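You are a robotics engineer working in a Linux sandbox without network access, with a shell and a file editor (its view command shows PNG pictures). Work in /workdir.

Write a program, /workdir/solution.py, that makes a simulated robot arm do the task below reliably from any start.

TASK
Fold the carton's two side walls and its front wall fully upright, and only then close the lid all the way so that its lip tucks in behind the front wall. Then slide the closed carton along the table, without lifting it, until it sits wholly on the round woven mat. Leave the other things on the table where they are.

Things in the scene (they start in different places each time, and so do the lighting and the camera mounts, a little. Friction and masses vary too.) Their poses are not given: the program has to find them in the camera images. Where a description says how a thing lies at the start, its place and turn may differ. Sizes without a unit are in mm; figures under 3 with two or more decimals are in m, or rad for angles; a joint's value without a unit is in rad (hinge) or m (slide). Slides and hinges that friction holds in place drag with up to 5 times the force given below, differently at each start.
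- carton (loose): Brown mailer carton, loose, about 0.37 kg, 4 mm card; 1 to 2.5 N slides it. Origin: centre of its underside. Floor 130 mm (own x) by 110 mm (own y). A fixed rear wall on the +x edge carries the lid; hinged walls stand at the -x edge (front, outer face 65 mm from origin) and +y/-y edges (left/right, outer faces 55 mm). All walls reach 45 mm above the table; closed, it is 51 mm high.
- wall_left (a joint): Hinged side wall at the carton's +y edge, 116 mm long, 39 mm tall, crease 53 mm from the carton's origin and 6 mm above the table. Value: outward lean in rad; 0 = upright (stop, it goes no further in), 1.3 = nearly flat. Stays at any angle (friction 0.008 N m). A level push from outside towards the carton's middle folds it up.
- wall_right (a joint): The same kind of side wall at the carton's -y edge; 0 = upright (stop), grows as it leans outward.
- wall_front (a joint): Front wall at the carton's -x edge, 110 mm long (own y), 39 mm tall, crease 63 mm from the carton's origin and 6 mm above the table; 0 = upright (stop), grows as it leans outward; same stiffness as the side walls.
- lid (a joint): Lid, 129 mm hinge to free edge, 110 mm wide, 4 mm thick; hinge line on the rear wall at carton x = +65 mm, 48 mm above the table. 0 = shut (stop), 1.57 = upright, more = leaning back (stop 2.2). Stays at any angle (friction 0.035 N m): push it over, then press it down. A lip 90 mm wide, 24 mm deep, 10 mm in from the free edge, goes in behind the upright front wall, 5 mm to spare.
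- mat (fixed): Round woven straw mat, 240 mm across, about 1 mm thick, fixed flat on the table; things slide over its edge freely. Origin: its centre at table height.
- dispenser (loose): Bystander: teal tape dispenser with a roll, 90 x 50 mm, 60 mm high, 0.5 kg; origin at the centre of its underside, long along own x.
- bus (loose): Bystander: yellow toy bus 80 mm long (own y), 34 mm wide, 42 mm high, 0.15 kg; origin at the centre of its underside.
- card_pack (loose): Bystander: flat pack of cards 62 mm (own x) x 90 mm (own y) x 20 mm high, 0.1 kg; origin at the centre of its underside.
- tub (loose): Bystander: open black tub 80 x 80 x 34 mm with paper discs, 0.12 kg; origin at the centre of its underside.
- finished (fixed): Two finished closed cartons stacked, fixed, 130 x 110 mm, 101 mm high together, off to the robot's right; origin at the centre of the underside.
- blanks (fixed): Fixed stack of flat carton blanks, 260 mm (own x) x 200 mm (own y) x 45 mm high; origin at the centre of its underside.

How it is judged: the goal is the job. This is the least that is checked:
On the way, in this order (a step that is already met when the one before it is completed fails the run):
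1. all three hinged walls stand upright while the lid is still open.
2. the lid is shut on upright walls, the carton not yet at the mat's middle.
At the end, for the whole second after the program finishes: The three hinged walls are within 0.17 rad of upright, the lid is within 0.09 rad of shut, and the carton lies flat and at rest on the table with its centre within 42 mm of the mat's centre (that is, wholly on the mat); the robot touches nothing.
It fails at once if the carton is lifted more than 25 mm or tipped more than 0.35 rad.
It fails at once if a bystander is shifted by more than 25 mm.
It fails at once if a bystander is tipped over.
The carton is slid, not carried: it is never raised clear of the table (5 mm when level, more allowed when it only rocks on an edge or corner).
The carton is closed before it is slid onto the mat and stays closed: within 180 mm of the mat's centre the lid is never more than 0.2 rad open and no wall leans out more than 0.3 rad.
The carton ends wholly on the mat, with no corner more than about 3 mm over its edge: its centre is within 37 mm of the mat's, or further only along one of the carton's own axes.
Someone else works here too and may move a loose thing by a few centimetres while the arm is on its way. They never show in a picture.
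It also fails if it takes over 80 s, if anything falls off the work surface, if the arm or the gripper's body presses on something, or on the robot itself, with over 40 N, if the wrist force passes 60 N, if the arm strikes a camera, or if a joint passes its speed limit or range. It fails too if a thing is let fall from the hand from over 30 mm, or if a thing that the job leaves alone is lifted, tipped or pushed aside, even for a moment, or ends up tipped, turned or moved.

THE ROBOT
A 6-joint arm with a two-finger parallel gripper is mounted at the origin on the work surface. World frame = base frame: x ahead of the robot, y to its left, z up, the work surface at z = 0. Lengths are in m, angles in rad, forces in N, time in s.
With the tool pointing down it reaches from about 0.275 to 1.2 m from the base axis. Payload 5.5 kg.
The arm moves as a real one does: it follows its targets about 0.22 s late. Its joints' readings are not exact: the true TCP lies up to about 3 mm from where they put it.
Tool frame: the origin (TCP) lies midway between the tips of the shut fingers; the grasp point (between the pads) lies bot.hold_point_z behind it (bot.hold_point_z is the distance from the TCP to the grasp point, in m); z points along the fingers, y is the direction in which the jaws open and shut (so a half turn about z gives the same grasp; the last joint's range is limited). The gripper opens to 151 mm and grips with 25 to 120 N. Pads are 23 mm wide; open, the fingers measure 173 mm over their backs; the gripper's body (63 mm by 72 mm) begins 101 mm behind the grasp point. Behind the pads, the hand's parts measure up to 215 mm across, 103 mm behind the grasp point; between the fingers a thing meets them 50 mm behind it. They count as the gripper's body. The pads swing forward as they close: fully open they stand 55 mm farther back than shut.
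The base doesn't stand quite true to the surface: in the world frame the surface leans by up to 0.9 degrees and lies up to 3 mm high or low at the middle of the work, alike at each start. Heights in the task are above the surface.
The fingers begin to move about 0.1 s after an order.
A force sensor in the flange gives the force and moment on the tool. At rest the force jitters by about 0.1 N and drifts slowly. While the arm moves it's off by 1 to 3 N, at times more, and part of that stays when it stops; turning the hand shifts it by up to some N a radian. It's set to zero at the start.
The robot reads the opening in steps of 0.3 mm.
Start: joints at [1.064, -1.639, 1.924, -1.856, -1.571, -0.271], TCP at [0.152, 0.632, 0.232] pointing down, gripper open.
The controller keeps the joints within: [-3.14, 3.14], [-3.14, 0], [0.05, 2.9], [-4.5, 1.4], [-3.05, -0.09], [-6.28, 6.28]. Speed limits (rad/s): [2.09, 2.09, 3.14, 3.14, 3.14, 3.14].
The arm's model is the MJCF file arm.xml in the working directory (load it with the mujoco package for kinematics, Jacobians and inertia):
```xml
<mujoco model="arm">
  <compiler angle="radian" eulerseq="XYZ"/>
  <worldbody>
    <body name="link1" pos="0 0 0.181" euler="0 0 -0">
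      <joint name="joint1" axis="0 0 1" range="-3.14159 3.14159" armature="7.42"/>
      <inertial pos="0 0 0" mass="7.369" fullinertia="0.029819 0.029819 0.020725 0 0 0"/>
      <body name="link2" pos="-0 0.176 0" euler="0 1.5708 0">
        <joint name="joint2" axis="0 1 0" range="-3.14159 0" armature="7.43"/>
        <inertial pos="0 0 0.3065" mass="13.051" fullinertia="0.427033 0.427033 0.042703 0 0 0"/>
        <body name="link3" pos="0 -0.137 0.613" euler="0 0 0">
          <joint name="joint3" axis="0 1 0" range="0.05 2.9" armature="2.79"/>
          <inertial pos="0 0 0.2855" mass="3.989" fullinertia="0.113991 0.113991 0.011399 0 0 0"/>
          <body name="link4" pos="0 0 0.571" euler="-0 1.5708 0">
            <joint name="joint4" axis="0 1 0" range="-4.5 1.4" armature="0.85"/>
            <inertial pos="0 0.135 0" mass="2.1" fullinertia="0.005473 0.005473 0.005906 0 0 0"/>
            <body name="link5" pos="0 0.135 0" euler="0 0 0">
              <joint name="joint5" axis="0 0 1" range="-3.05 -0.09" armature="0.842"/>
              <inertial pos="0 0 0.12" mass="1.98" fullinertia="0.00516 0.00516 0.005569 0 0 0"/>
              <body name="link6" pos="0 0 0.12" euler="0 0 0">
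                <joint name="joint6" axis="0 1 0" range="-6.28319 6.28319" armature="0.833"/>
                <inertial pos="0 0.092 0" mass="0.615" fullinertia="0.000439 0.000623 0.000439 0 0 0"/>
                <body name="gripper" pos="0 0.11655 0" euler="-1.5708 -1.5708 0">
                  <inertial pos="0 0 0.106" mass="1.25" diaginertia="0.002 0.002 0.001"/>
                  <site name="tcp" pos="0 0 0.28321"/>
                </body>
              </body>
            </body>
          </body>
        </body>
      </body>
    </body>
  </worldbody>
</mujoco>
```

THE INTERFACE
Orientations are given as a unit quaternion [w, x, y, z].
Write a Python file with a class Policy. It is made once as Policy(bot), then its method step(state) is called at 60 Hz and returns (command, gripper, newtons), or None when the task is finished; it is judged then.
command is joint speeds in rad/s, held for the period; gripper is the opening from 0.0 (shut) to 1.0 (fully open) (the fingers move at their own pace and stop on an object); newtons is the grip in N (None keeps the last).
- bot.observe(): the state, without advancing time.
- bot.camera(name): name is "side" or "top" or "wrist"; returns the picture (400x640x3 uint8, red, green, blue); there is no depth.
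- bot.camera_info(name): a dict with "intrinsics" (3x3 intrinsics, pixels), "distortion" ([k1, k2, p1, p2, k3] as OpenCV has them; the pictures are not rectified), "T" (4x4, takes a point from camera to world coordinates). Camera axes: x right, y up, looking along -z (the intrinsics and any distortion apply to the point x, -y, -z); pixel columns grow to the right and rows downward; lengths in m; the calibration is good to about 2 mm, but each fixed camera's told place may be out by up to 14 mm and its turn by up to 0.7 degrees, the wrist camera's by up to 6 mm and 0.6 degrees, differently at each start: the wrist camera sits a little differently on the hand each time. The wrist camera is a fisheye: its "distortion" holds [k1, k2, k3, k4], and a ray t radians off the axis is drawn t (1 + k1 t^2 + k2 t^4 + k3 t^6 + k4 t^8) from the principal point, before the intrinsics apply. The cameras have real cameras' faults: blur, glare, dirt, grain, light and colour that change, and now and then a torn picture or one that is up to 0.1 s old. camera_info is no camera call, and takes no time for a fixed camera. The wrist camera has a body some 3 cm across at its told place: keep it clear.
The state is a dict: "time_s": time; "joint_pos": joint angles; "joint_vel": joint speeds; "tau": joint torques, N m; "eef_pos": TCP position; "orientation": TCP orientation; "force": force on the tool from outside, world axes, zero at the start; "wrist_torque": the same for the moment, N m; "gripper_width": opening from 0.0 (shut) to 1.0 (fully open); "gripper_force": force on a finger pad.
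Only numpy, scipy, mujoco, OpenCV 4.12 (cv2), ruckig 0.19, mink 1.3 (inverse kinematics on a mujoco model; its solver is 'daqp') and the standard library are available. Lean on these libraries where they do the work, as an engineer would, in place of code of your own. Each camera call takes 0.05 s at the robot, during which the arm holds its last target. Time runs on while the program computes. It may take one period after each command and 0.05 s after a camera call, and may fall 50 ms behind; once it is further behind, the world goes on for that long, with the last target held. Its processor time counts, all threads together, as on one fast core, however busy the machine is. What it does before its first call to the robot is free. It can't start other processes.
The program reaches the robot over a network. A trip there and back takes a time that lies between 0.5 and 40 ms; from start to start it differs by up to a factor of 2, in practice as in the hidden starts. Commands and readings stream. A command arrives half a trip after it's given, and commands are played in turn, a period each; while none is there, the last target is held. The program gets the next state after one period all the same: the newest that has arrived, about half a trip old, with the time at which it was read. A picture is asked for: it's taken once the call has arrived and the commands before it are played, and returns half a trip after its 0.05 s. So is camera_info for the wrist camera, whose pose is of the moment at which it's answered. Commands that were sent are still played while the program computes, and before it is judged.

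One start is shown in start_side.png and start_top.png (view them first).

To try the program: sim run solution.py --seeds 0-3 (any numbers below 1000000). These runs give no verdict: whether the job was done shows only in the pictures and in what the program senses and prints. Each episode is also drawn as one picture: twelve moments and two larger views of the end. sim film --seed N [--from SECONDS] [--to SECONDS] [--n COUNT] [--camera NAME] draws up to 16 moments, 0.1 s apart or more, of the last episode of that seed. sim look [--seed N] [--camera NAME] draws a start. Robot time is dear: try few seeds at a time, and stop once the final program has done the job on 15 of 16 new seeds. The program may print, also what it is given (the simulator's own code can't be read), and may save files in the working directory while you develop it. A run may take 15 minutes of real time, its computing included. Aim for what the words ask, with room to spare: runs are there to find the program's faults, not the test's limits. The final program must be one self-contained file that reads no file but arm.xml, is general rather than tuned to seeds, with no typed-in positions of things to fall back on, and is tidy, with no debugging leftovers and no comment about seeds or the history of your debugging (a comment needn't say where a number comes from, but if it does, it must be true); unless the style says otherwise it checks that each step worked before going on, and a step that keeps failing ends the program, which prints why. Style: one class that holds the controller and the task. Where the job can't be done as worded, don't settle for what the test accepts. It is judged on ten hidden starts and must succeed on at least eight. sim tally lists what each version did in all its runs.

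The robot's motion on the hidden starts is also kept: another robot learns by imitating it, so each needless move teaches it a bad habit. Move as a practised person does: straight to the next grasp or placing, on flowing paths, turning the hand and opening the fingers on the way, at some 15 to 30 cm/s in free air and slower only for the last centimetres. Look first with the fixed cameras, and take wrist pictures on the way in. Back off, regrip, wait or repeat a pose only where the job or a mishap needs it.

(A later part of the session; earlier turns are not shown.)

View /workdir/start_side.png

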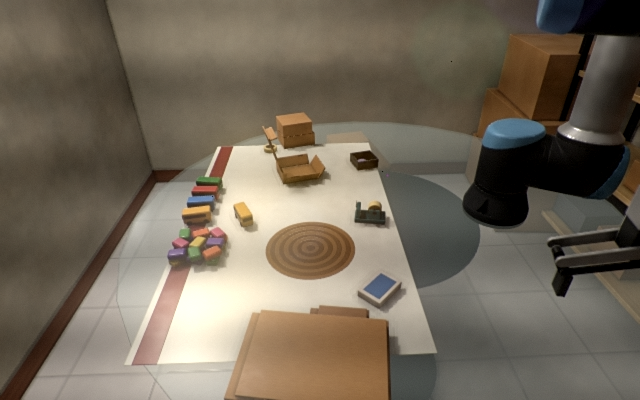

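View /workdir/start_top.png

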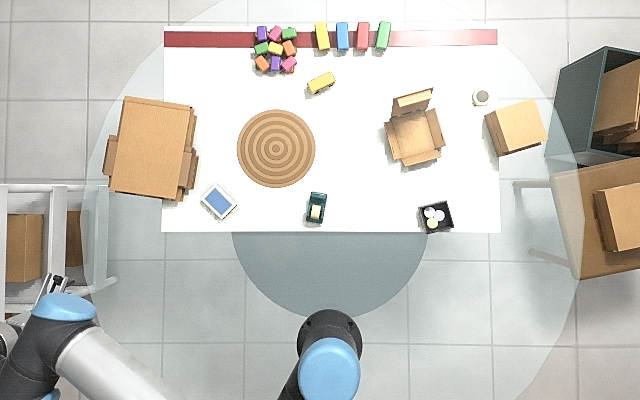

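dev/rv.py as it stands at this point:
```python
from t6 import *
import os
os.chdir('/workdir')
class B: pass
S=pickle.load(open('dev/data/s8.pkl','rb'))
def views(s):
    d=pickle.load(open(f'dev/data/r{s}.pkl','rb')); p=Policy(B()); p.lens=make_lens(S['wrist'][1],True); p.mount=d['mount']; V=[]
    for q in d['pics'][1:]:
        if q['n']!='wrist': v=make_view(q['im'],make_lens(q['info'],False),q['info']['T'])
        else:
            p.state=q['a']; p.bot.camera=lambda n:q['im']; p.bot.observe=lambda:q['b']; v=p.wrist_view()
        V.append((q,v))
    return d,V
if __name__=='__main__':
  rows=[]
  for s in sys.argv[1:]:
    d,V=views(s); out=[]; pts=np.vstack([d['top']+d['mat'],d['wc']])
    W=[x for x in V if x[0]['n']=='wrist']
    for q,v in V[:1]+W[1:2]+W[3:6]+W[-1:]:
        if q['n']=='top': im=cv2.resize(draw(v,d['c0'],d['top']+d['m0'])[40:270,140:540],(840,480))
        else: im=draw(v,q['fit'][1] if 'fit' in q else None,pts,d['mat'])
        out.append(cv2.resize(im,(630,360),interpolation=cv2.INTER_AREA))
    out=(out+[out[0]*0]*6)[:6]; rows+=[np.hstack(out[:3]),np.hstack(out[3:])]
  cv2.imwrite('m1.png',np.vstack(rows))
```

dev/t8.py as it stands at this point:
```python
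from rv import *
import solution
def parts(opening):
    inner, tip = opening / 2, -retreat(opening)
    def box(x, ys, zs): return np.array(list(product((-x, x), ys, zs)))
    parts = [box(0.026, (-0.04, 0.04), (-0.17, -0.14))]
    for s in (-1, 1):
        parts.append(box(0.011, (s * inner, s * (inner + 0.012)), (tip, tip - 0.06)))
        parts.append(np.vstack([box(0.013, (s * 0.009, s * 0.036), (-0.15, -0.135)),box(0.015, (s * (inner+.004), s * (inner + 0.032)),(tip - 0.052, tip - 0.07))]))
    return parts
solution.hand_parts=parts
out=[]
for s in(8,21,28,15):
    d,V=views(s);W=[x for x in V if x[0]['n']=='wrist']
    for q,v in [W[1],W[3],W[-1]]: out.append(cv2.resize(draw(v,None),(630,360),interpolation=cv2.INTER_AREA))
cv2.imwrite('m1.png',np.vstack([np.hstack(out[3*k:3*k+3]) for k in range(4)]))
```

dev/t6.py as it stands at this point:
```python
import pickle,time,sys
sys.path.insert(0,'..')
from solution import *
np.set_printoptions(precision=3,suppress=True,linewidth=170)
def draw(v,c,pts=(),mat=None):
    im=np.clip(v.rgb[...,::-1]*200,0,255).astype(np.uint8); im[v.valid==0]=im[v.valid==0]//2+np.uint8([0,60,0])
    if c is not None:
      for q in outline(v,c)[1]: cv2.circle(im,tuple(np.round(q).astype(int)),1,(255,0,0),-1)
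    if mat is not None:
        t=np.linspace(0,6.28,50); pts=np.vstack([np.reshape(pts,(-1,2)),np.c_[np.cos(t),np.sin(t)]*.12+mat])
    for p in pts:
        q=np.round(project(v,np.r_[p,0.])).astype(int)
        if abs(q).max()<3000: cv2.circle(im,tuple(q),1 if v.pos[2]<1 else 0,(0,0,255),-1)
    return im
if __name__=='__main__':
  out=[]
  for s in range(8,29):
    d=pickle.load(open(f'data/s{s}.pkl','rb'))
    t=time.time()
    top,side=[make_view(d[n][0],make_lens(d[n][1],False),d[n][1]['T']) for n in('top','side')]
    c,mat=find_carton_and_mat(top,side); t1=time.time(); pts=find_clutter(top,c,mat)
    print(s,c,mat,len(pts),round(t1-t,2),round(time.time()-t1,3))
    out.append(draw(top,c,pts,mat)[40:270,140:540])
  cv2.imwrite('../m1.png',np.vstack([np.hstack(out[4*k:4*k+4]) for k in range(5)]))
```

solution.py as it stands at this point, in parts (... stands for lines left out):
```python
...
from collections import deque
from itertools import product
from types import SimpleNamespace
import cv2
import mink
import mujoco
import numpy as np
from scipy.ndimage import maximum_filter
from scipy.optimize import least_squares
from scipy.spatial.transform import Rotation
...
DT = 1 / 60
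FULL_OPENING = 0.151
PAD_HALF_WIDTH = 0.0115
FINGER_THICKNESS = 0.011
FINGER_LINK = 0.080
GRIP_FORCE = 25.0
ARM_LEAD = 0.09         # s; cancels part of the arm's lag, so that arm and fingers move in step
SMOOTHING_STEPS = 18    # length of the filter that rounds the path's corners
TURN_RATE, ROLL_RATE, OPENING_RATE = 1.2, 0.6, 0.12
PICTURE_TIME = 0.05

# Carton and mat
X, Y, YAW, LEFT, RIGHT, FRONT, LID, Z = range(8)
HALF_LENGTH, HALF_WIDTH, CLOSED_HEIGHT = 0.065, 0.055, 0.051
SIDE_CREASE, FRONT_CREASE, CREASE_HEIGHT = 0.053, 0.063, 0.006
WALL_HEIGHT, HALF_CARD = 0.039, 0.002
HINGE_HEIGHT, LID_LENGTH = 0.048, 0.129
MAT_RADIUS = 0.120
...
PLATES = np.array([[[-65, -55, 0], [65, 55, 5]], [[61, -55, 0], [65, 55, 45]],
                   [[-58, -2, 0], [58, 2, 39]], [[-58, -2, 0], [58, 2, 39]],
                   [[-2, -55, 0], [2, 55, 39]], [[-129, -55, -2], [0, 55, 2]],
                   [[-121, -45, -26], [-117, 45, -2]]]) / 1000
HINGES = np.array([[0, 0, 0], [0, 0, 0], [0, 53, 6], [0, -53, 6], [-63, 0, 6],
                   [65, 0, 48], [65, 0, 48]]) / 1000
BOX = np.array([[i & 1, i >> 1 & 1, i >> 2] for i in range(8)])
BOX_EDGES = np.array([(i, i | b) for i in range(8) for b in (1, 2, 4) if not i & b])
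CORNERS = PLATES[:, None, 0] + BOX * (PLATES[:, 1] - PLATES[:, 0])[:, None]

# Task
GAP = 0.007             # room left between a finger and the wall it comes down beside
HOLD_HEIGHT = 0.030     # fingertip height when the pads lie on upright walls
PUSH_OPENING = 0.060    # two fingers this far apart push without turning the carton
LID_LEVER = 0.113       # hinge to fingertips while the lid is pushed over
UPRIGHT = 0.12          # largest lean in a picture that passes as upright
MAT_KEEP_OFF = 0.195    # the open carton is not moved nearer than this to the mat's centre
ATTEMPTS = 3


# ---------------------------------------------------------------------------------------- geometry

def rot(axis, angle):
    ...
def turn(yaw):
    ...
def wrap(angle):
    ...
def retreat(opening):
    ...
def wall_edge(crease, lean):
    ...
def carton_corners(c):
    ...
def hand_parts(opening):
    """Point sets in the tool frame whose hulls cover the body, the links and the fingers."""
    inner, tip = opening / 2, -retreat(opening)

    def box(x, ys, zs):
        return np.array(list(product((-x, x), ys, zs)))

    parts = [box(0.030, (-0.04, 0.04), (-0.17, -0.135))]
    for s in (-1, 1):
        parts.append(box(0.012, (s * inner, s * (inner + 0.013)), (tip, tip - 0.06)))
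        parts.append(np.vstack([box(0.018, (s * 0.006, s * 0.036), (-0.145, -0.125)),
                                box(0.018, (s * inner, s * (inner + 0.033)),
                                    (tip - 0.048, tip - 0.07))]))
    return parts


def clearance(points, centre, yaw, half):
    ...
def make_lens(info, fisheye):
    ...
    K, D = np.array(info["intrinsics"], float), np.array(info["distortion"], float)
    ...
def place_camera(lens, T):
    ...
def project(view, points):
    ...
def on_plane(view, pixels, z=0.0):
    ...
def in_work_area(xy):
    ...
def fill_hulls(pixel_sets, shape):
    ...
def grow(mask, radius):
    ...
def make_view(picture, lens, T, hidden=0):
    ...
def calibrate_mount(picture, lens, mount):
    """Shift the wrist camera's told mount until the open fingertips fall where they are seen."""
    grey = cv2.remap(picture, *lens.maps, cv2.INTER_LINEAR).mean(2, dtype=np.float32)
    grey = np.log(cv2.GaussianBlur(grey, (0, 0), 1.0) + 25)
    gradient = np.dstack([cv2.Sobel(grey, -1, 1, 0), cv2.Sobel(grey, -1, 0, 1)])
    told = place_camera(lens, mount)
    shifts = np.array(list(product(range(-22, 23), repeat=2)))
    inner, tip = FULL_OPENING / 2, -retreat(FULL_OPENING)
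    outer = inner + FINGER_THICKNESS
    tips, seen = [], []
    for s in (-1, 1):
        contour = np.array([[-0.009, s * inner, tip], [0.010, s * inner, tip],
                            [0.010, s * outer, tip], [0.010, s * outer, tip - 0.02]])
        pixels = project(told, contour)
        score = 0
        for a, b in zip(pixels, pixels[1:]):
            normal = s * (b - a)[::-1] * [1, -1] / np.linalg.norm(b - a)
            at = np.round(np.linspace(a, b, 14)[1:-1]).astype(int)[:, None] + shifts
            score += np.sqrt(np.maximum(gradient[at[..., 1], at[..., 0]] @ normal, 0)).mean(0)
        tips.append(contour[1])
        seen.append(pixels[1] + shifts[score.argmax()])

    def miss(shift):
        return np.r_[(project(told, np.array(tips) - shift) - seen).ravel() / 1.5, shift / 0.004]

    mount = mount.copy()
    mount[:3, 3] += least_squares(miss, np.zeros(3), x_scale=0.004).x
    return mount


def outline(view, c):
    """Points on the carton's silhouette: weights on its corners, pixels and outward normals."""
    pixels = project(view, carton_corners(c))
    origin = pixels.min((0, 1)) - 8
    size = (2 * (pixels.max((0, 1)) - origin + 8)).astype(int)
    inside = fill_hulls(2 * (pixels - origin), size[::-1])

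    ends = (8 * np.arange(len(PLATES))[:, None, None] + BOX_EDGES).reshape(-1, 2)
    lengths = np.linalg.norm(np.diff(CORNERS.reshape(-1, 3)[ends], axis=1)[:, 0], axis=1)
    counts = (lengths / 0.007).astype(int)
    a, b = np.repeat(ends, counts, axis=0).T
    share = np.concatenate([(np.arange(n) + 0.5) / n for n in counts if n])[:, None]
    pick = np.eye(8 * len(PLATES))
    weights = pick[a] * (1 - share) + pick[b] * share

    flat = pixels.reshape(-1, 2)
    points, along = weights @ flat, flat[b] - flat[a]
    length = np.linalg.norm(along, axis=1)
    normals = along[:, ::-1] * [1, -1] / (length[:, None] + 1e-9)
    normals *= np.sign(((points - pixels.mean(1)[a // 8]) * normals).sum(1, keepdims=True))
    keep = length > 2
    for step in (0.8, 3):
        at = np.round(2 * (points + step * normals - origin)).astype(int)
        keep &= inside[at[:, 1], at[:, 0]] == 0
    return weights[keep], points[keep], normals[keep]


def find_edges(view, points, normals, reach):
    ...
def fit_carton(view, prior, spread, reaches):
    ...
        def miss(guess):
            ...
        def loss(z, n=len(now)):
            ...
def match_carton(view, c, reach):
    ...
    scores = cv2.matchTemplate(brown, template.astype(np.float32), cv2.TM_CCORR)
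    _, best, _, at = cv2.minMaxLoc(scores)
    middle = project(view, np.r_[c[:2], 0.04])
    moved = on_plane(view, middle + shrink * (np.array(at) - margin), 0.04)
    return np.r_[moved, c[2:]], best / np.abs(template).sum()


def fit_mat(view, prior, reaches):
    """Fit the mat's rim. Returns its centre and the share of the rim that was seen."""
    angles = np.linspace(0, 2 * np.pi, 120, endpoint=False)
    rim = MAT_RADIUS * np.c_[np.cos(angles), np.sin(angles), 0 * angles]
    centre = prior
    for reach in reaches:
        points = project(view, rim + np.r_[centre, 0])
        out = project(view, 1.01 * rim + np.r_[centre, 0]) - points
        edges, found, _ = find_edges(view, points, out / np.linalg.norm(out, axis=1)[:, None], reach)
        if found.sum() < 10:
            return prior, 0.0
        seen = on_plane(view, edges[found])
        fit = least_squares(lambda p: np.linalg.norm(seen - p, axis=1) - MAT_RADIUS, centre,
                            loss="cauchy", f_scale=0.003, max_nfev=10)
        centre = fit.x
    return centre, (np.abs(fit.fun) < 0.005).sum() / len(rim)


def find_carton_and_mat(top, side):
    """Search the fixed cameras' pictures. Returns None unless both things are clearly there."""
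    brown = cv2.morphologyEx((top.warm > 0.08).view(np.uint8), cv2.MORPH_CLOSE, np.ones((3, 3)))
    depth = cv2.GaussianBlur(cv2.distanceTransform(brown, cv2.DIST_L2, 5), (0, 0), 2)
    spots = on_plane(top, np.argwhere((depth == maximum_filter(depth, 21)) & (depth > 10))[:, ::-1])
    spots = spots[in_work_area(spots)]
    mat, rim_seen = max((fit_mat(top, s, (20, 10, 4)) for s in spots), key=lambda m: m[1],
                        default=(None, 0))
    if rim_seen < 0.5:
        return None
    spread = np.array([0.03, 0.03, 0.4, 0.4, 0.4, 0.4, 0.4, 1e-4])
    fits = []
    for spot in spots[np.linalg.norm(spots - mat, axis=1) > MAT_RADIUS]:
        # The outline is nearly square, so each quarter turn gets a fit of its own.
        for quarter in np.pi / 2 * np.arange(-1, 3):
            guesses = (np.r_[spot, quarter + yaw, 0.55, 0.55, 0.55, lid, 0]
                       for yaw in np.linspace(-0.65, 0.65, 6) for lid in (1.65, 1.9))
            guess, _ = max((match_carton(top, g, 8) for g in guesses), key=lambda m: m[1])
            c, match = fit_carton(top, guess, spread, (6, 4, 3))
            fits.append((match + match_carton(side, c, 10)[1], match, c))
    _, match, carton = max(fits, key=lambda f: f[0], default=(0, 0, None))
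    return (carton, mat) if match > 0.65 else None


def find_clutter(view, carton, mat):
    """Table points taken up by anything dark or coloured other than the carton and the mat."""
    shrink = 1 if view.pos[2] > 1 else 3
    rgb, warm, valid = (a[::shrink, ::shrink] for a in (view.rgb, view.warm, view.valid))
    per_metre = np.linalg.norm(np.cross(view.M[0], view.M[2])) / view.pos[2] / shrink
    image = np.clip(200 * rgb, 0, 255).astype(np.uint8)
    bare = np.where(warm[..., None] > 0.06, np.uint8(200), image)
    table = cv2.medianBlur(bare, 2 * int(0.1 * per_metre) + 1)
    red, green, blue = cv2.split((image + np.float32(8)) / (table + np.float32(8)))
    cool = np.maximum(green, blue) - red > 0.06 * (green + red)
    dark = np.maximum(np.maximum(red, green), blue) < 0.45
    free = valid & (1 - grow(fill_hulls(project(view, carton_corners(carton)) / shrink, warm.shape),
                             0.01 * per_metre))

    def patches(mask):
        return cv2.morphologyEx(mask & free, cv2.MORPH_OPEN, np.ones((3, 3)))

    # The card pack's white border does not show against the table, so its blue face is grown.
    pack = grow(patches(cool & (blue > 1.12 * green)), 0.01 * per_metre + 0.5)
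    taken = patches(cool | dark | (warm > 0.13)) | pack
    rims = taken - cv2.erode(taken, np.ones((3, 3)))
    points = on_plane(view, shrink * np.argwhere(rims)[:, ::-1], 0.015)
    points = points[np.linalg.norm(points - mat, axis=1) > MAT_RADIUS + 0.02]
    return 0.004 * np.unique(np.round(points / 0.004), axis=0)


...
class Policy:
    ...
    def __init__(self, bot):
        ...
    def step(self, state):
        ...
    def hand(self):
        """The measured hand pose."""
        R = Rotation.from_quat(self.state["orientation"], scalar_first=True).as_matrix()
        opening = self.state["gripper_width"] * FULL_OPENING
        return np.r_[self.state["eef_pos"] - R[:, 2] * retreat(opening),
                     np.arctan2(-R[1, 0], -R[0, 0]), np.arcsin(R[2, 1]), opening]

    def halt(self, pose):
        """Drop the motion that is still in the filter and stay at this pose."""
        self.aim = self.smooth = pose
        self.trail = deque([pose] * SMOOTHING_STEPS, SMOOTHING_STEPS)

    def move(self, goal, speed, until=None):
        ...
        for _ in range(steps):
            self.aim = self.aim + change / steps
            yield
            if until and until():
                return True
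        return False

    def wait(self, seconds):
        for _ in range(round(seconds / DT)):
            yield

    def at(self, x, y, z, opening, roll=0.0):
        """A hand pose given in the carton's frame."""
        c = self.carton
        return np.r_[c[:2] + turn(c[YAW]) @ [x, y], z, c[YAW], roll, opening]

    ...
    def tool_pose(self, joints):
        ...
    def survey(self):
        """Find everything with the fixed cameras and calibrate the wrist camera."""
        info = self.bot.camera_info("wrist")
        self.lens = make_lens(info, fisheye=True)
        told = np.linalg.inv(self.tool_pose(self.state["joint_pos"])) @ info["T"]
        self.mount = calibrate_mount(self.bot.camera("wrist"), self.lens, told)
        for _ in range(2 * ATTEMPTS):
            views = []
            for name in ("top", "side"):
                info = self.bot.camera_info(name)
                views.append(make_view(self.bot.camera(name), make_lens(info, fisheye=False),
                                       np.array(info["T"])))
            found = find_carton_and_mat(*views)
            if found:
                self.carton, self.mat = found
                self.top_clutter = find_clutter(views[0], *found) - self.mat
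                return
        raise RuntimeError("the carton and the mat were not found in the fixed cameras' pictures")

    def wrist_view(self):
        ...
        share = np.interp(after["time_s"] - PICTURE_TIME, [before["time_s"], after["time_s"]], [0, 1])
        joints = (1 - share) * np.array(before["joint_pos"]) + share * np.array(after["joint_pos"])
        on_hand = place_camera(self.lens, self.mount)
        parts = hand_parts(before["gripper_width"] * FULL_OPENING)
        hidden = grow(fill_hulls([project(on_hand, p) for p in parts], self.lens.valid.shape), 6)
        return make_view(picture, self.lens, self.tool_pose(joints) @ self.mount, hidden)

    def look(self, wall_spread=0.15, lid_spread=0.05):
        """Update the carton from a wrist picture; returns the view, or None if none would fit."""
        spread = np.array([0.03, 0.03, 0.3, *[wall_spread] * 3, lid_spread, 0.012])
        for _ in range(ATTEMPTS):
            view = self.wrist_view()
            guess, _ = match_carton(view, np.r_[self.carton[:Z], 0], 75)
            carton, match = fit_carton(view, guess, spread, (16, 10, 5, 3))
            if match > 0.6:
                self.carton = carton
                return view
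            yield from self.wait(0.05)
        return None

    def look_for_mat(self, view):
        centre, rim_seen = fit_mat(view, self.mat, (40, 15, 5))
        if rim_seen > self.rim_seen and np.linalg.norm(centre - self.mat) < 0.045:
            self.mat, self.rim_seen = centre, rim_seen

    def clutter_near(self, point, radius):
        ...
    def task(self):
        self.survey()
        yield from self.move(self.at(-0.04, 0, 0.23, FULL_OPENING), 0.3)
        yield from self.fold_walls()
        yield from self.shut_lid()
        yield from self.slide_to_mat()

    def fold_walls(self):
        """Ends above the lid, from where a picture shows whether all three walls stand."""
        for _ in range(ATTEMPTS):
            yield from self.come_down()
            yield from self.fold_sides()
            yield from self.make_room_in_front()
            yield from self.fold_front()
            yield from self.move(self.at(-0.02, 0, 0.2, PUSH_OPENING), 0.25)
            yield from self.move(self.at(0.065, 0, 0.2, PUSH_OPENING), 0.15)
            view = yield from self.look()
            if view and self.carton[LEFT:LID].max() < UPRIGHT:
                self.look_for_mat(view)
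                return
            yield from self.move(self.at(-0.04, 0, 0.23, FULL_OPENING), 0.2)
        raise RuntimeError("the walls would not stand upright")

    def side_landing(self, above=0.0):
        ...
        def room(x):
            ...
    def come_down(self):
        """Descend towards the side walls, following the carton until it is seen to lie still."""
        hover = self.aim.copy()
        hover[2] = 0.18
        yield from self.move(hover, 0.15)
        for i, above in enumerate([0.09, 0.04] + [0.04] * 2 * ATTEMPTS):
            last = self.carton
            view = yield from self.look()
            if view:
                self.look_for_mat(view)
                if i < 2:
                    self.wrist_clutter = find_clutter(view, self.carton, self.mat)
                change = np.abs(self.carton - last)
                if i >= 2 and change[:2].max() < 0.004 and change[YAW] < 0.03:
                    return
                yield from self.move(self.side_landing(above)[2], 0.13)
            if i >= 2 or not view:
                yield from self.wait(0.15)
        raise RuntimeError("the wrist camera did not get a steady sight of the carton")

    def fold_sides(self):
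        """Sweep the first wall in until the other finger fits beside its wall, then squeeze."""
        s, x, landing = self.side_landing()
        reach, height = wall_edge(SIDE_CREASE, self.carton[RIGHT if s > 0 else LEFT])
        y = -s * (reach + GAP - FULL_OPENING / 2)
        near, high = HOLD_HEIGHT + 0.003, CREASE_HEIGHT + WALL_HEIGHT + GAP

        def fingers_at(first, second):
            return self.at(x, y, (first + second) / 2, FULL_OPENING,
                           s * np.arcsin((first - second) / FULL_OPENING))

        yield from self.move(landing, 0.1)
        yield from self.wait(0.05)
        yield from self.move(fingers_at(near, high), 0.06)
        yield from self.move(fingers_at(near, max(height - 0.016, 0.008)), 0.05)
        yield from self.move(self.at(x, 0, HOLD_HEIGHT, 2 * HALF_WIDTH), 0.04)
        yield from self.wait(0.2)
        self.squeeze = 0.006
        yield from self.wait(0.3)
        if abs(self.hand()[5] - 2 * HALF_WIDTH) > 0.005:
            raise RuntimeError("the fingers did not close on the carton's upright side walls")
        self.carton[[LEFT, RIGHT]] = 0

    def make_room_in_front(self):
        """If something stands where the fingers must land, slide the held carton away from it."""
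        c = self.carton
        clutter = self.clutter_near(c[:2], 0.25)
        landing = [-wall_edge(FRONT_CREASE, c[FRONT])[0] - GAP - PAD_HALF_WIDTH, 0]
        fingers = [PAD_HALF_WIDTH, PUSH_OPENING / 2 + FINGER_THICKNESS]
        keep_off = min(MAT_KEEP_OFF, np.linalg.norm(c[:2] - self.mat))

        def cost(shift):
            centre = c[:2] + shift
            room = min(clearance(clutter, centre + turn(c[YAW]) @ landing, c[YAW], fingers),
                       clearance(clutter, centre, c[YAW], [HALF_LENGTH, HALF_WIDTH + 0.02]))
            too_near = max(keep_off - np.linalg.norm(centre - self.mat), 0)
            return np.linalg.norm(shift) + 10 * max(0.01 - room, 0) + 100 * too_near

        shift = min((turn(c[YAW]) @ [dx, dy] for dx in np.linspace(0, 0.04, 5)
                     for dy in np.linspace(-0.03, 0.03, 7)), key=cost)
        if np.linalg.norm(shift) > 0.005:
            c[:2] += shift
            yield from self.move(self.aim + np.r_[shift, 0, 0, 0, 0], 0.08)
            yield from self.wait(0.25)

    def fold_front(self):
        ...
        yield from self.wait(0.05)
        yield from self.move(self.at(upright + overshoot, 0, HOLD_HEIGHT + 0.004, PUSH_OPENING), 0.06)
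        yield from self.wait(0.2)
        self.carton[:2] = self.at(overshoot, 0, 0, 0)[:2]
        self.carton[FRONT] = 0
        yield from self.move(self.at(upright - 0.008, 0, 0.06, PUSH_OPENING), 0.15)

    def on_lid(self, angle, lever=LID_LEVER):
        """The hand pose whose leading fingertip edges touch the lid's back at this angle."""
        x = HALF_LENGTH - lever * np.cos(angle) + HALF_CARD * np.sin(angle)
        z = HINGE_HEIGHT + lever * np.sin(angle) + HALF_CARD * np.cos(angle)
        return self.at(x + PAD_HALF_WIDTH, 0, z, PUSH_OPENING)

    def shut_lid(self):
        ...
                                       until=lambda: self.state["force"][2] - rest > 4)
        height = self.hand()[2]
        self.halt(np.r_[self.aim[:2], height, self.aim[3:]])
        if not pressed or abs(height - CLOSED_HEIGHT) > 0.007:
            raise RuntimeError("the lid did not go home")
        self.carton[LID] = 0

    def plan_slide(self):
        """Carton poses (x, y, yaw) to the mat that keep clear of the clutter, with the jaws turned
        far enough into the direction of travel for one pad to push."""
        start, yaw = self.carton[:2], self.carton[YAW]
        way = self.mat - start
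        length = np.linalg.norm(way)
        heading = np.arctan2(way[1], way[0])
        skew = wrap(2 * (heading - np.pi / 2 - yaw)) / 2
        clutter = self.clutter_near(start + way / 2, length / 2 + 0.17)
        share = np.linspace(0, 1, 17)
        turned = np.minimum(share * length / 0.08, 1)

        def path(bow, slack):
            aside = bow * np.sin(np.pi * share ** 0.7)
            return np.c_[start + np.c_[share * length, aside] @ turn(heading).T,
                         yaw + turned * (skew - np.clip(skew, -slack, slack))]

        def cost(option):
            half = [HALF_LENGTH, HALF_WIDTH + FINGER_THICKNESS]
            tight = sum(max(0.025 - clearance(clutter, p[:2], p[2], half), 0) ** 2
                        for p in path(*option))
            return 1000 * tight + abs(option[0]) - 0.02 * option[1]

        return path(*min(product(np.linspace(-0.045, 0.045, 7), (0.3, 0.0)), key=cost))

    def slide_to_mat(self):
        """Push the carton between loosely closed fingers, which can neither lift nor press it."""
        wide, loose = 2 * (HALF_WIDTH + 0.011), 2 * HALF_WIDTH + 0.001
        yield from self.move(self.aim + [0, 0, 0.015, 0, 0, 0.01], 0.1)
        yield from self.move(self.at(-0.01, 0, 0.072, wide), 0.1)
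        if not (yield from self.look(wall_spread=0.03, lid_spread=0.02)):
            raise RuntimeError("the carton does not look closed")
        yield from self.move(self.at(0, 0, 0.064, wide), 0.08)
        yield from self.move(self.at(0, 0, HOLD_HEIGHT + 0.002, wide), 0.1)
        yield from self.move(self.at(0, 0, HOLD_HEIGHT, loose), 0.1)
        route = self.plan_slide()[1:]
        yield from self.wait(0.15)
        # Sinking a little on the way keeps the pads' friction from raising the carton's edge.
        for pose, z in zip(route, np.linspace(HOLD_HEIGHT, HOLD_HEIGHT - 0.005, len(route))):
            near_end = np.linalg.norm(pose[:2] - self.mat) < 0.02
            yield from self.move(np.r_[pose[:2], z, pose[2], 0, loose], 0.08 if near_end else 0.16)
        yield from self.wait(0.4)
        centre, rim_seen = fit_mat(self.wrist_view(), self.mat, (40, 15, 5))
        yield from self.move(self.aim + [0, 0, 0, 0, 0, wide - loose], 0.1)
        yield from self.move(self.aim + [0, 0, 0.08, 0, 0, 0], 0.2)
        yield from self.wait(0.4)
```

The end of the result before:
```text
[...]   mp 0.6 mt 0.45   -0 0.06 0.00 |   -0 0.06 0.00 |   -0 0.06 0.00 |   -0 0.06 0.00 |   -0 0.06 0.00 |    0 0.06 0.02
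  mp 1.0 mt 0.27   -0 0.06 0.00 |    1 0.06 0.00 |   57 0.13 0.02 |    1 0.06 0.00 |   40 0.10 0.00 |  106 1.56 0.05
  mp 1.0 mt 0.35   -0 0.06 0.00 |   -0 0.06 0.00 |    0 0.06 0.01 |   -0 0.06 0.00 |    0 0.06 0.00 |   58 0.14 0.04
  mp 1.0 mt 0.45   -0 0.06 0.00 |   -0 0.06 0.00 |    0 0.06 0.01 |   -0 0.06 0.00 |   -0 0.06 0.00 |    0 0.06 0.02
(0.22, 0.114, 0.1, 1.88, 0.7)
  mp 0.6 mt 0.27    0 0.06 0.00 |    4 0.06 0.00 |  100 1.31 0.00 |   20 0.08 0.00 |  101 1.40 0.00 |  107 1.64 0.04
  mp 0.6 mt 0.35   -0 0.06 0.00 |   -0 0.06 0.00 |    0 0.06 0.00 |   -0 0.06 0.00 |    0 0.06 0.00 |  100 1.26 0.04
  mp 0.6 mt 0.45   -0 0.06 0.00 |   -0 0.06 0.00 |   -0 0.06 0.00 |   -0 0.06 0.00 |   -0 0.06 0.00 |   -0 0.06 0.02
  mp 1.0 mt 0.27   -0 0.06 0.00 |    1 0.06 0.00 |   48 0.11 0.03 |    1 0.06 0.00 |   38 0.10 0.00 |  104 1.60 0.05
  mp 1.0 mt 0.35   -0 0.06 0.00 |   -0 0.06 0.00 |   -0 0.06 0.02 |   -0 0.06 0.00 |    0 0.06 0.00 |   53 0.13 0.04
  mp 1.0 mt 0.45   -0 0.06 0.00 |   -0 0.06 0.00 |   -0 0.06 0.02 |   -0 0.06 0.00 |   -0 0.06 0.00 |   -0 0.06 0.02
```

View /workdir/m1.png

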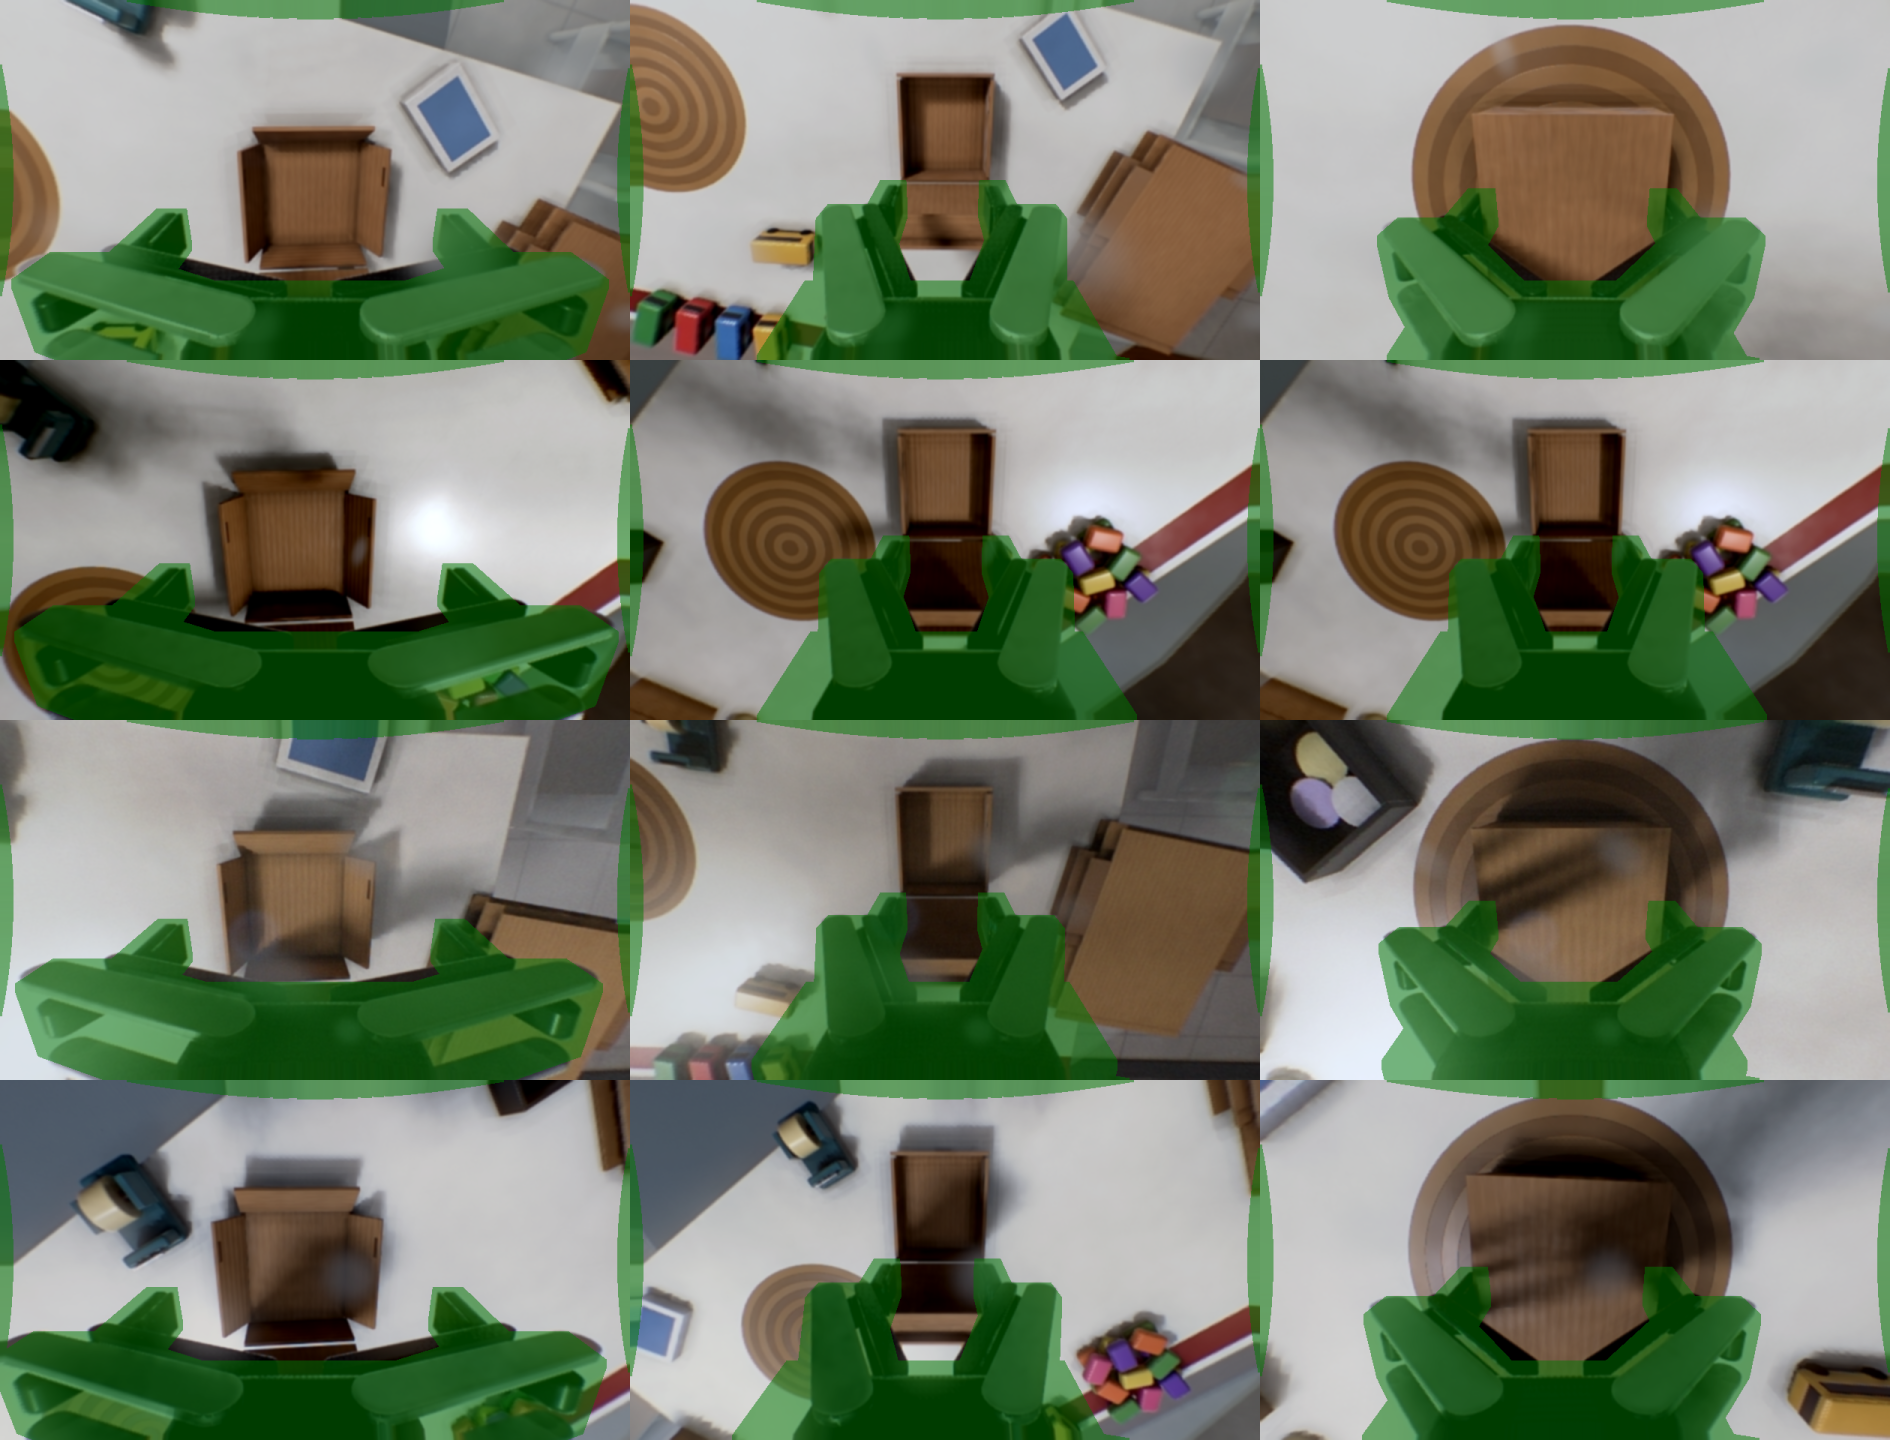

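```bash
cd /workdir/dev; cat > bias.py <<'E'
from t6 import *
for s in sys.argv[1:]:
  d=pickle.load(open(f'data/r{s}.pkl','rb'));L=d['log'];M={m[0]:m[1:] for m in d['marks']}
  a,b=M['fold_front']; K=L[(L[:,0]>b-.6)&(L[:,0]<b+.15)]; u=turn(K[0,4])[:,0]; x=K[:,7:9]@u
  i=np.argmax(K[:,16]); 
  a,b=M['fold_sides']; c=[q['fit'][1] for q in d['pics'] if 'fit' in q and q['a']['time_s']<a][-1]
  K2=L[(L[:,0]>a)&(L[:,0]<b+.05)]; j=np.argmax(K2[:,16]>.05); h=K2[j]; yy=(h[7:9]-c[:2])@turn(c[2])[:,1]; half=h[12]/2*np.cos(h[11])
  gaps=[(half+yy-wall_edge(SIDE_CREASE,c[3])[0])*1e3,(half-yy-wall_edge(SIDE_CREASE,c[4])[0])*1e3]
  print(s,'front pushed %.1f'%((x.max()-x[i])*1e3),'first side contact gaps',np.round(gaps,1),'w',round(h[12]*1e3), 'max pad before squeeze',K2[K2[:,12]>.114,16].max().round(2))
E
python bias.py 8 9 13 15 21 28
```

```text
8 front pushed 6.5 first side contact gaps [6.7 0.6] w 151 max pad before squeeze 0.5
9 front pushed 6.0 first side contact gaps [-1.8  4.3] w 151 max pad before squeeze 0.42
13 front pushed 5.1 first side contact gaps [-1.8  0.6] w 151 max pad before squeeze 0.4
15 front pushed 6.9 first side contact gaps [-5.6 -1.3] w 151 max pad before squeeze 0.58
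21 front pushed 4.3 first side contact gaps [ 5.2 -0.1] w 148 max pad before squeeze 0.48
28 front pushed 4.7 first side contact gaps [ 2.5 -1.7] w 151 max pad before squeeze 0.55
```

```bash
cd /workdir; python - <<'E'
t=open('solution.py').read()
def rep(a,b):
    global t
    assert t.count(a)==1,(t.count(a),a); t=t.replace(a,b)
def between(a,b,new):
    global t
    i=t.index(a); j=t.index(b,i) if b else len(t); t=t[:i]+new+t[j:]
between("    parts = [box(0.030","    return parts","""    parts = [box(0.026, (-0.04, 0.04), (-0.17, -0.14))]
    for s in (-1, 1):
        parts.append(box(0.012, (s * inner, s * (inner + 0.012)), (tip, tip - 0.06)))
        parts.append(np.vstack([box(0.015, (s * 0.006, s * 0.036), (-0.15, -0.133)),
                                box(0.017, (s * inner, s * (inner + 0.033)),
                                    (tip - 0.05, tip - 0.07))]))
""")
between("    inner, tip = FULL_OPENING / 2","        pixels = project(told","""    edge, inner, tip = PAD_HALF_WIDTH, FULL_OPENING / 2, -retreat(FULL_OPENING)
    outer = inner + FINGER_THICKNESS
    tips, seen = [], []
    for s in (-1, 1):
        contour = np.array([[-0.008, s * inner, tip], [edge, s * inner, tip],
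                            [edge, s * outer, tip], [edge, s * outer, tip - 0.02]])
""")
between("    mount = mount.copy()","def outline","""    shift = least_squares(miss, np.zeros(3), x_scale=0.004).x
    mount = mount.copy()
    if np.linalg.norm(shift) < 0.012 and np.abs(miss(shift)).max() < 3:
        mount[:3, 3] += shift
    return mount


""")
rep("def fit_mat(view",'''def scan_lid(view, c):
    """The carton with the open lid angle at which its silhouette covers most brown, least white."""
    options = [np.r_[c[:LID], lid, c[Z]] for lid in np.arange(1.5, 2.21, 0.05)]
    pixels = np.array([project(view, carton_corners(option)) for option in options])
    u, v = origin = np.maximum(pixels.min((0, 1, 2)), 0).astype(int)
    u_end, v_end = pixels.max((0, 1, 2)).astype(int) + 1
    crop = np.s_[v:v_end, u:u_end]
    brown = np.clip(view.warm[crop] / 0.06 - 1, -1, 1) * view.valid[crop]
    scores = [(brown * fill_hulls(p - origin, brown.shape)).sum() for p in pixels]
    return options[int(np.argmax(scores))]


def fit_mat(view''')
between("    _, match, carton = max(fits","def find_clutter","""    if not fits:
        return None
    best = max(fits, key=lambda f: f[0])[1]
    carton, match = fit_carton(top, scan_lid(top, best), spread, (6, 4, 3))
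    return (carton, mat) if match > 0.65 else None


""")
rep("[1], match, c))","[1], c))")
rep('''def find_clutter(view, carton, mat):
    """Table points taken up by anything dark or coloured other than the carton and the mat."""
    shrink = 1 if view.pos[2] > 1 else 3
''','''def find_clutter(view, carton, mat, close_up):
    """Table points taken up by anything dark or coloured other than the carton and the mat.
    A close-up needs stronger contrast to count, because the hand throws deep shadows."""
    shrink, tint, darkness = (3, 0.12, 0.2) if close_up else (1, 0.06, 0.45)
''')
rep("red > 0.06 * (green","red > tint * (green"); rep("blue) < 0.45","blue) < darkness")
rep("find_clutter(views[0], *found)","find_clutter(views[0], *found, close_up=False)")
rep("find_clutter(view, self.carton, self.mat)","find_clutter(view, self.carton, self.mat, close_up=True)")
between("LID_LEVER =","UPRIGHT =","""OVER_LID = 0.200        # fingertip height that clears the upright lid
LID_LEVER = (0.104, 0.115)  # hinge to fingertips with the lid shut, and upright
STIFF_LID = 0.42        # pad force above which pushing the lid may drag the carton along
""")
rep("MAT_KEEP_OFF = 0.195    # the open carton is not moved nearer than this to the mat's centre","MAT_KEEP_OFF = 0.190    # the open carton is kept this far from the mat's centre")
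rep("1.2, 0.6, 0.12","1.2, 0.6, 0.13")
between("    def look(self","    def look_for_mat",'''    def look(self, wall_spread=0.15, find_lid=False):
        """Update the carton from a wrist picture; returns the view, or None if none would fit."""
        spread = np.array([0.03, 0.03, 0.3, *[wall_spread] * 3, 0.05, 0.012])
        for _ in range(ATTEMPTS):
            view = self.wrist_view()
            guess, _ = match_carton(view, np.r_[self.carton[:Z], 0], 75)
            if find_lid:
                guess = scan_lid(view, guess)
            carton, match = fit_carton(view, guess, spread, (16, 10, 5, 3))
            if match > 0.6:
                carton[LEFT:Z] = np.maximum(carton[LEFT:Z], 0)
                self.carton = carton
                return view
            yield from self.wait(0.05)
        return None

''')
rep("    def halt(self",'''    def pad_force(self):
        return self.state["gripper_force"]

    def halt(self''')
rep('''    def wait(self, seconds):
        for _ in range(round(seconds / DT)):
            yield
''','''    def wait(self, seconds, until=None):
        for _ in range(round(seconds / DT)):
            yield
            if until and until():
                return True
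        return False
''')
rep("""        yield from self.shut_lid()
        yield from self.slide_to_mat()
""","""        yield from self.push_lid_over()
        yield from self.press_lid()
        yield from self.take_hold()
        yield from self.slide_to_mat()
        yield from self.let_go()
""")
between("            yield from self.move(self.at(-0.02, 0, 0.2,","            if view and","""            yield from self.move(self.at(-0.02, 0, OVER_LID, PUSH_OPENING), 0.25)
            yield from self.move(self.at(0.085, 0, OVER_LID, PUSH_OPENING), 0.17)
            lid = self.carton[LID]
            view = yield from self.look(find_lid=True)
            # Where the cameras differ, coming down further back is the safe choice.
            self.carton[LID] = max(self.carton[LID], lid)
""")
between("        yield from self.move(self.at(x, 0, HOLD_HEIGHT, 2 * HALF_WIDTH)","        self.carton[[LEFT","""        yield from self.move(self.at(x, 0, HOLD_HEIGHT, LOOSE_OPENING), 0.04)
        yield from self.wait(0.3)
        self.squeeze = 0.007
        held = yield from self.wait(1.0, until=lambda: self.pad_force() > 0.6 * GRIP_FORCE)
        if not held or abs(self.hand()[5] - 2 * HALF_WIDTH) > 0.006:
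            raise RuntimeError("the fingers did not close on the carton's upright side walls")
""")
rep("OVER_LID = 0.200","LOOSE_OPENING = 0.111   # just clear of the upright side walls\nWIDE_OPENING = 0.132    # for coming down around the closed carton and leaving it\nOVER_LID = 0.200")
rep("        keep_off = min(MAT_KEEP_OFF, np.linalg.norm(c[:2] - self.mat))\n","")
rep("max(keep_off -","max(MAT_KEEP_OFF -")
between("    def on_lid(self","    def plan_slide",'''    def on_lid(self, angle):
        """The hand pose whose leading fingertip edges touch the lid's back at this angle. They creep
        towards the hinge as the lid shuts, so that their friction holds the carton on the table."""
        lever = np.interp(angle, [0, np.pi / 2], LID_LEVER)
        x = HALF_LENGTH - lever * np.cos(angle) + HALF_CARD * np.sin(angle)
        z = HINGE_HEIGHT + lever * np.sin(angle) + HALF_CARD * np.cos(angle)
        return self.at(x + PAD_HALF_WIDTH, 0, z, PUSH_OPENING)

    def behind_lid(self):
        lean = max(self.carton[LID], np.pi / 2)
        x = HALF_LENGTH - LID_LENGTH * np.cos(lean) + PAD_HALF_WIDTH + 0.02
        return self.at(x, 0, HINGE_HEIGHT + LID_LENGTH * np.sin(lean) - 0.015, PUSH_OPENING)

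    def push_lid_over(self):
        """Come down behind the lid and carry it past upright. A stiff lid can drag the carton along
        instead of turning; then push afresh from where the carton has got to."""
        above = self.behind_lid()
        above[2] = OVER_LID
        yield from self.move(above, 0.17)
        for _ in range(ATTEMPTS + 1):
            yield from self.move(self.behind_lid(), 0.15)
            for angle in np.linspace(np.pi / 2, 0.9, 6):
                yield from self.move(self.on_lid(angle), 0.18)
            if self.pad_force() < STIFF_LID:
                return
            before = self.carton
            self.carton = np.r_[before[:LID], 1.3, 0]
            yield from self.look(wall_spread=0.03)
            if np.linalg.norm(self.carton[:2] - before[:2]) < 0.022:
                self.carton = before
                return
            self.halt(self.hand())
            yield from self.wait(0.3)
            if not (yield from self.look(wall_spread=0.03)):
                raise RuntimeError("the carton slid under the lid's push and was lost from sight")
            c, hand = self.carton, self.hand()
            x = (hand[:2] - c[:2]) @ turn(c[YAW])[:, 0] - PAD_HALF_WIDTH
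            c[LID] = np.arctan2(hand[2] - HINGE_HEIGHT, HALF_LENGTH - x)
            ahead = self.at(-0.02, 0, 0, 0)[:2]
            if clearance(self.clutter_near(ahead, 0.15), ahead, c[YAW], [HALF_LENGTH, HALF_WIDTH]) < 0:
                raise RuntimeError("pushing the stiff lid would drag the carton into something")
        raise RuntimeError("the carton slides instead of its lid turning")

    def press_lid(self):
        """Follow the lid down its arc, then creep until the pads feel it stop."""
        for angle in np.linspace(0.8, 0.06, 9):
            if (yield from self.move(self.on_lid(angle), 0.16 if angle > 0.25 else 0.06,
                                     until=lambda: self.pad_force() > 8)):
                self.halt(self.hand())
                raise RuntimeError("the lid met something before it was shut")

        def home():
            return self.pad_force() > (2 if self.hand()[2] < CLOSED_HEIGHT + 0.005 else 8)

        pressed = yield from self.move(self.on_lid(-0.08), 0.008, until=home)
        height = self.hand()[2]
        self.halt(np.r_[self.aim[:2], height, self.aim[3:]])
        if not pressed or abs(height - CLOSED_HEIGHT) > 0.006:
            raise RuntimeError("the lid did not go home")
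        self.carton[LID] = 0

    def take_hold(self):
        """Lift off the lid and close the fingers loosely around the side walls. Held so, the carton
        is pushed by one pad and can be neither lifted nor pressed into the table."""
        yield from self.move(self.aim + [0, 0, 0.015, 0, 0, 0.01], 0.1)
        yield from self.move(self.at(-0.01, 0, 0.07, WIDE_OPENING), 0.1)
        view = yield from self.look(wall_spread=0.03)
        if not view:
            raise RuntimeError("the wrist camera does not see a closed carton")
        self.look_for_mat(view)
        yield from self.move(self.at(0, 0, 0.064, WIDE_OPENING), 0.08)
        yield from self.move(self.at(0, 0, HOLD_HEIGHT + 0.002, WIDE_OPENING), 0.12)
        yield from self.move(self.at(0, 0, HOLD_HEIGHT, LOOSE_OPENING), 0.1)

''')
between("    def slide_to_mat",None,'''    def slide_to_mat(self):
        """Slide, then check with the wrist camera that the hand stands over the mat's middle."""
        for _ in range(ATTEMPTS):
            route = self.plan_slide()[1:]
            yield from self.wait(0.1)
            # Sinking a little on the way keeps the pads' friction from raising the carton's edge.
            felt = []
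            for pose, z in zip(route, self.aim[2] - np.linspace(0, 0.004, len(route))):
                speed = np.clip(0.06 + 3 * np.linalg.norm(pose[:2] - self.mat), 0, 0.18)
                yield from self.move(np.r_[pose[:2], z, pose[2], 0, LOOSE_OPENING], speed)
                felt.append(self.pad_force())
            yield from self.wait(0.35)
            if max(felt[-5:] + [self.pad_force()]) < 0.1:
                raise RuntimeError("the carton is no longer between the fingers")
            self.carton[:3] = route[-1]
            self.rim_seen = 0.2
            self.look_for_mat(self.wrist_view())
            if np.linalg.norm(self.carton[:2] - self.mat) < 0.015:
                return
        raise RuntimeError("the carton did not reach the middle of the mat")

    def let_go(self):
        yield from self.move(self.at(0, 0, self.aim[2] + 0.002, LOOSE_OPENING + 0.012), 0.1)
        yield from self.move(self.at(0, 0, 0.1, WIDE_OPENING), 0.2)
        yield from self.wait(0.4)
''')
open('solution.py','w').write(t)
E
cd dev; sed -i 's/find_clutter(top,c,mat)/find_clutter(top,c,mat,False)/' t6.py; python t6.py | cut -c1-80; cat > t9.py <<'E'
from rv import *
for s in sys.argv[1:]:
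    d,V=views(s); W=[x for x in V if x[0]['n']=='wrist']
    c,mat=find_carton_and_mat(V[0][1],V[1][1]); q,v=W[3]
    g=scan_lid(v,q['fit'][0]); f=fit_carton(v,g,q['fit'][3],(16,10,5,3))
    pts=find_clutter(W[1][1],W[1][0]['fit'][1],d['mat'],True)
    print(s,'top lid',c[6].round(2),'wrist',g[6].round(2),f[0][3:7],round(f[1],2),'nearest clutter',np.linalg.norm(pts-W[1][0]['fit'][1][:2],axis=1).min(initial=1).round(3))
E
python t9.py 8 9 13 15 21 28
```

```text
8 [ 0.488  0.181  0.247  0.539  0.388  0.39   1.675 -0.   ] [ 0.573 -0.181] 3193
9 [ 0.487 -0.198 -0.018  0.446  0.452  0.264  1.595 -0.   ] [0.588 0.156] 3160 0
10 [ 0.613  0.227 -0.022  0.633  0.604  0.377  1.825 -0.   ] [ 0.548 -0.185] 310
11 [ 0.438  0.261 -0.332  0.63   0.367  0.406  1.86  -0.   ] [ 0.513 -0.136] 271
12 [ 0.497 -0.25  -0.255  0.69   0.219  0.509  1.643 -0.   ] [0.539 0.208] 2984 
13 [ 0.496 -0.229 -0.129  0.677  0.395  0.584  1.613 -0.   ] [0.588 0.201] 3065 
14 [ 0.634 -0.094  0.232  0.602  0.475  0.388  1.856 -0.   ] [0.566 0.167] 2954 
15 [ 0.488  0.086 -0.622  0.663  0.564  0.681  1.836 -0.   ] [ 0.554 -0.183] 325
16 [ 0.518 -0.318 -0.191  0.702  0.307  0.568  1.644 -0.   ] [0.546 0.148] 2858 
17 [ 0.503  0.184 -0.044  0.277  0.417  0.514  1.614 -0.   ] [ 0.516 -0.16 ] 307
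18 [ 0.505 -0.095 -0.496  0.285  0.324  0.547  1.937 -0.   ] [0.549 0.188] 2964 
19 [ 0.553 -0.245 -0.515  0.762  0.518  0.532  1.753 -0.   ] [0.555 0.209] 3049 
20 [ 0.465 -0.15  -0.06   0.512  0.479  0.385  1.703 -0.   ] [0.533 0.149] 3225 
21 [ 0.616  0.139 -0.723  0.547  0.449  0.633  2.004  0.   ] [ 0.572 -0.119] 296
22 [ 0.556 -0.096 -0.093  0.48   0.5    0.37   1.789 -0.   ] [0.54  0.141] 2949 
23 [ 0.474  0.281 -0.096  0.459  0.431  0.489  1.616  0.   ] [ 0.557 -0.15 ] 343
24 [ 0.487 -0.215  0.046  0.611  0.639  0.468  1.978  0.   ] [0.527 0.176] 3306 
25 [ 0.526  0.026 -0.032  0.322  0.514  0.719  1.737 -0.   ] [ 0.508 -0.188] 289
26 [ 0.462  0.181  0.225  0.246  0.469  0.419  1.957 -0.   ] [ 0.547 -0.154] 330
27 [ 0.535 -0.134 -0.418  0.652  0.452  0.411  1.951 -0.   ] [0.57  0.144] 3270 
28 [ 0.489  0.29   0.027  0.612  0.394  0.695  1.936 -0.   ] [ 0.521 -0.163] 309
8 top lid 1.68 wrist 1.7 [-0.004  0.045  0.007  1.681] 0.98 nearest clutter 0.128
9 top lid 1.6 wrist 1.65 [ 0.02   0.028 -0.006  1.62 ] 1.0 nearest clutter 0.118
13 top lid 1.61 wrist 1.65 [ 0.009  0.015 -0.002  1.634] 0.98 nearest clutter 0.107
15 top lid 1.84 wrist 1.8 [-0.011 -0.016 -0.007  1.797] 0.88 nearest clutter 0.109
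21 top lid 2.0 wrist 2.05 [ 0.057  0.014 -0.103  2.05 ] 0.93 nearest clutter 0.134
28 top lid 1.93 wrist 1.95 [-0.028  0.066 -0.11   1.95 ] 0.92 nearest clutter 0.133
```

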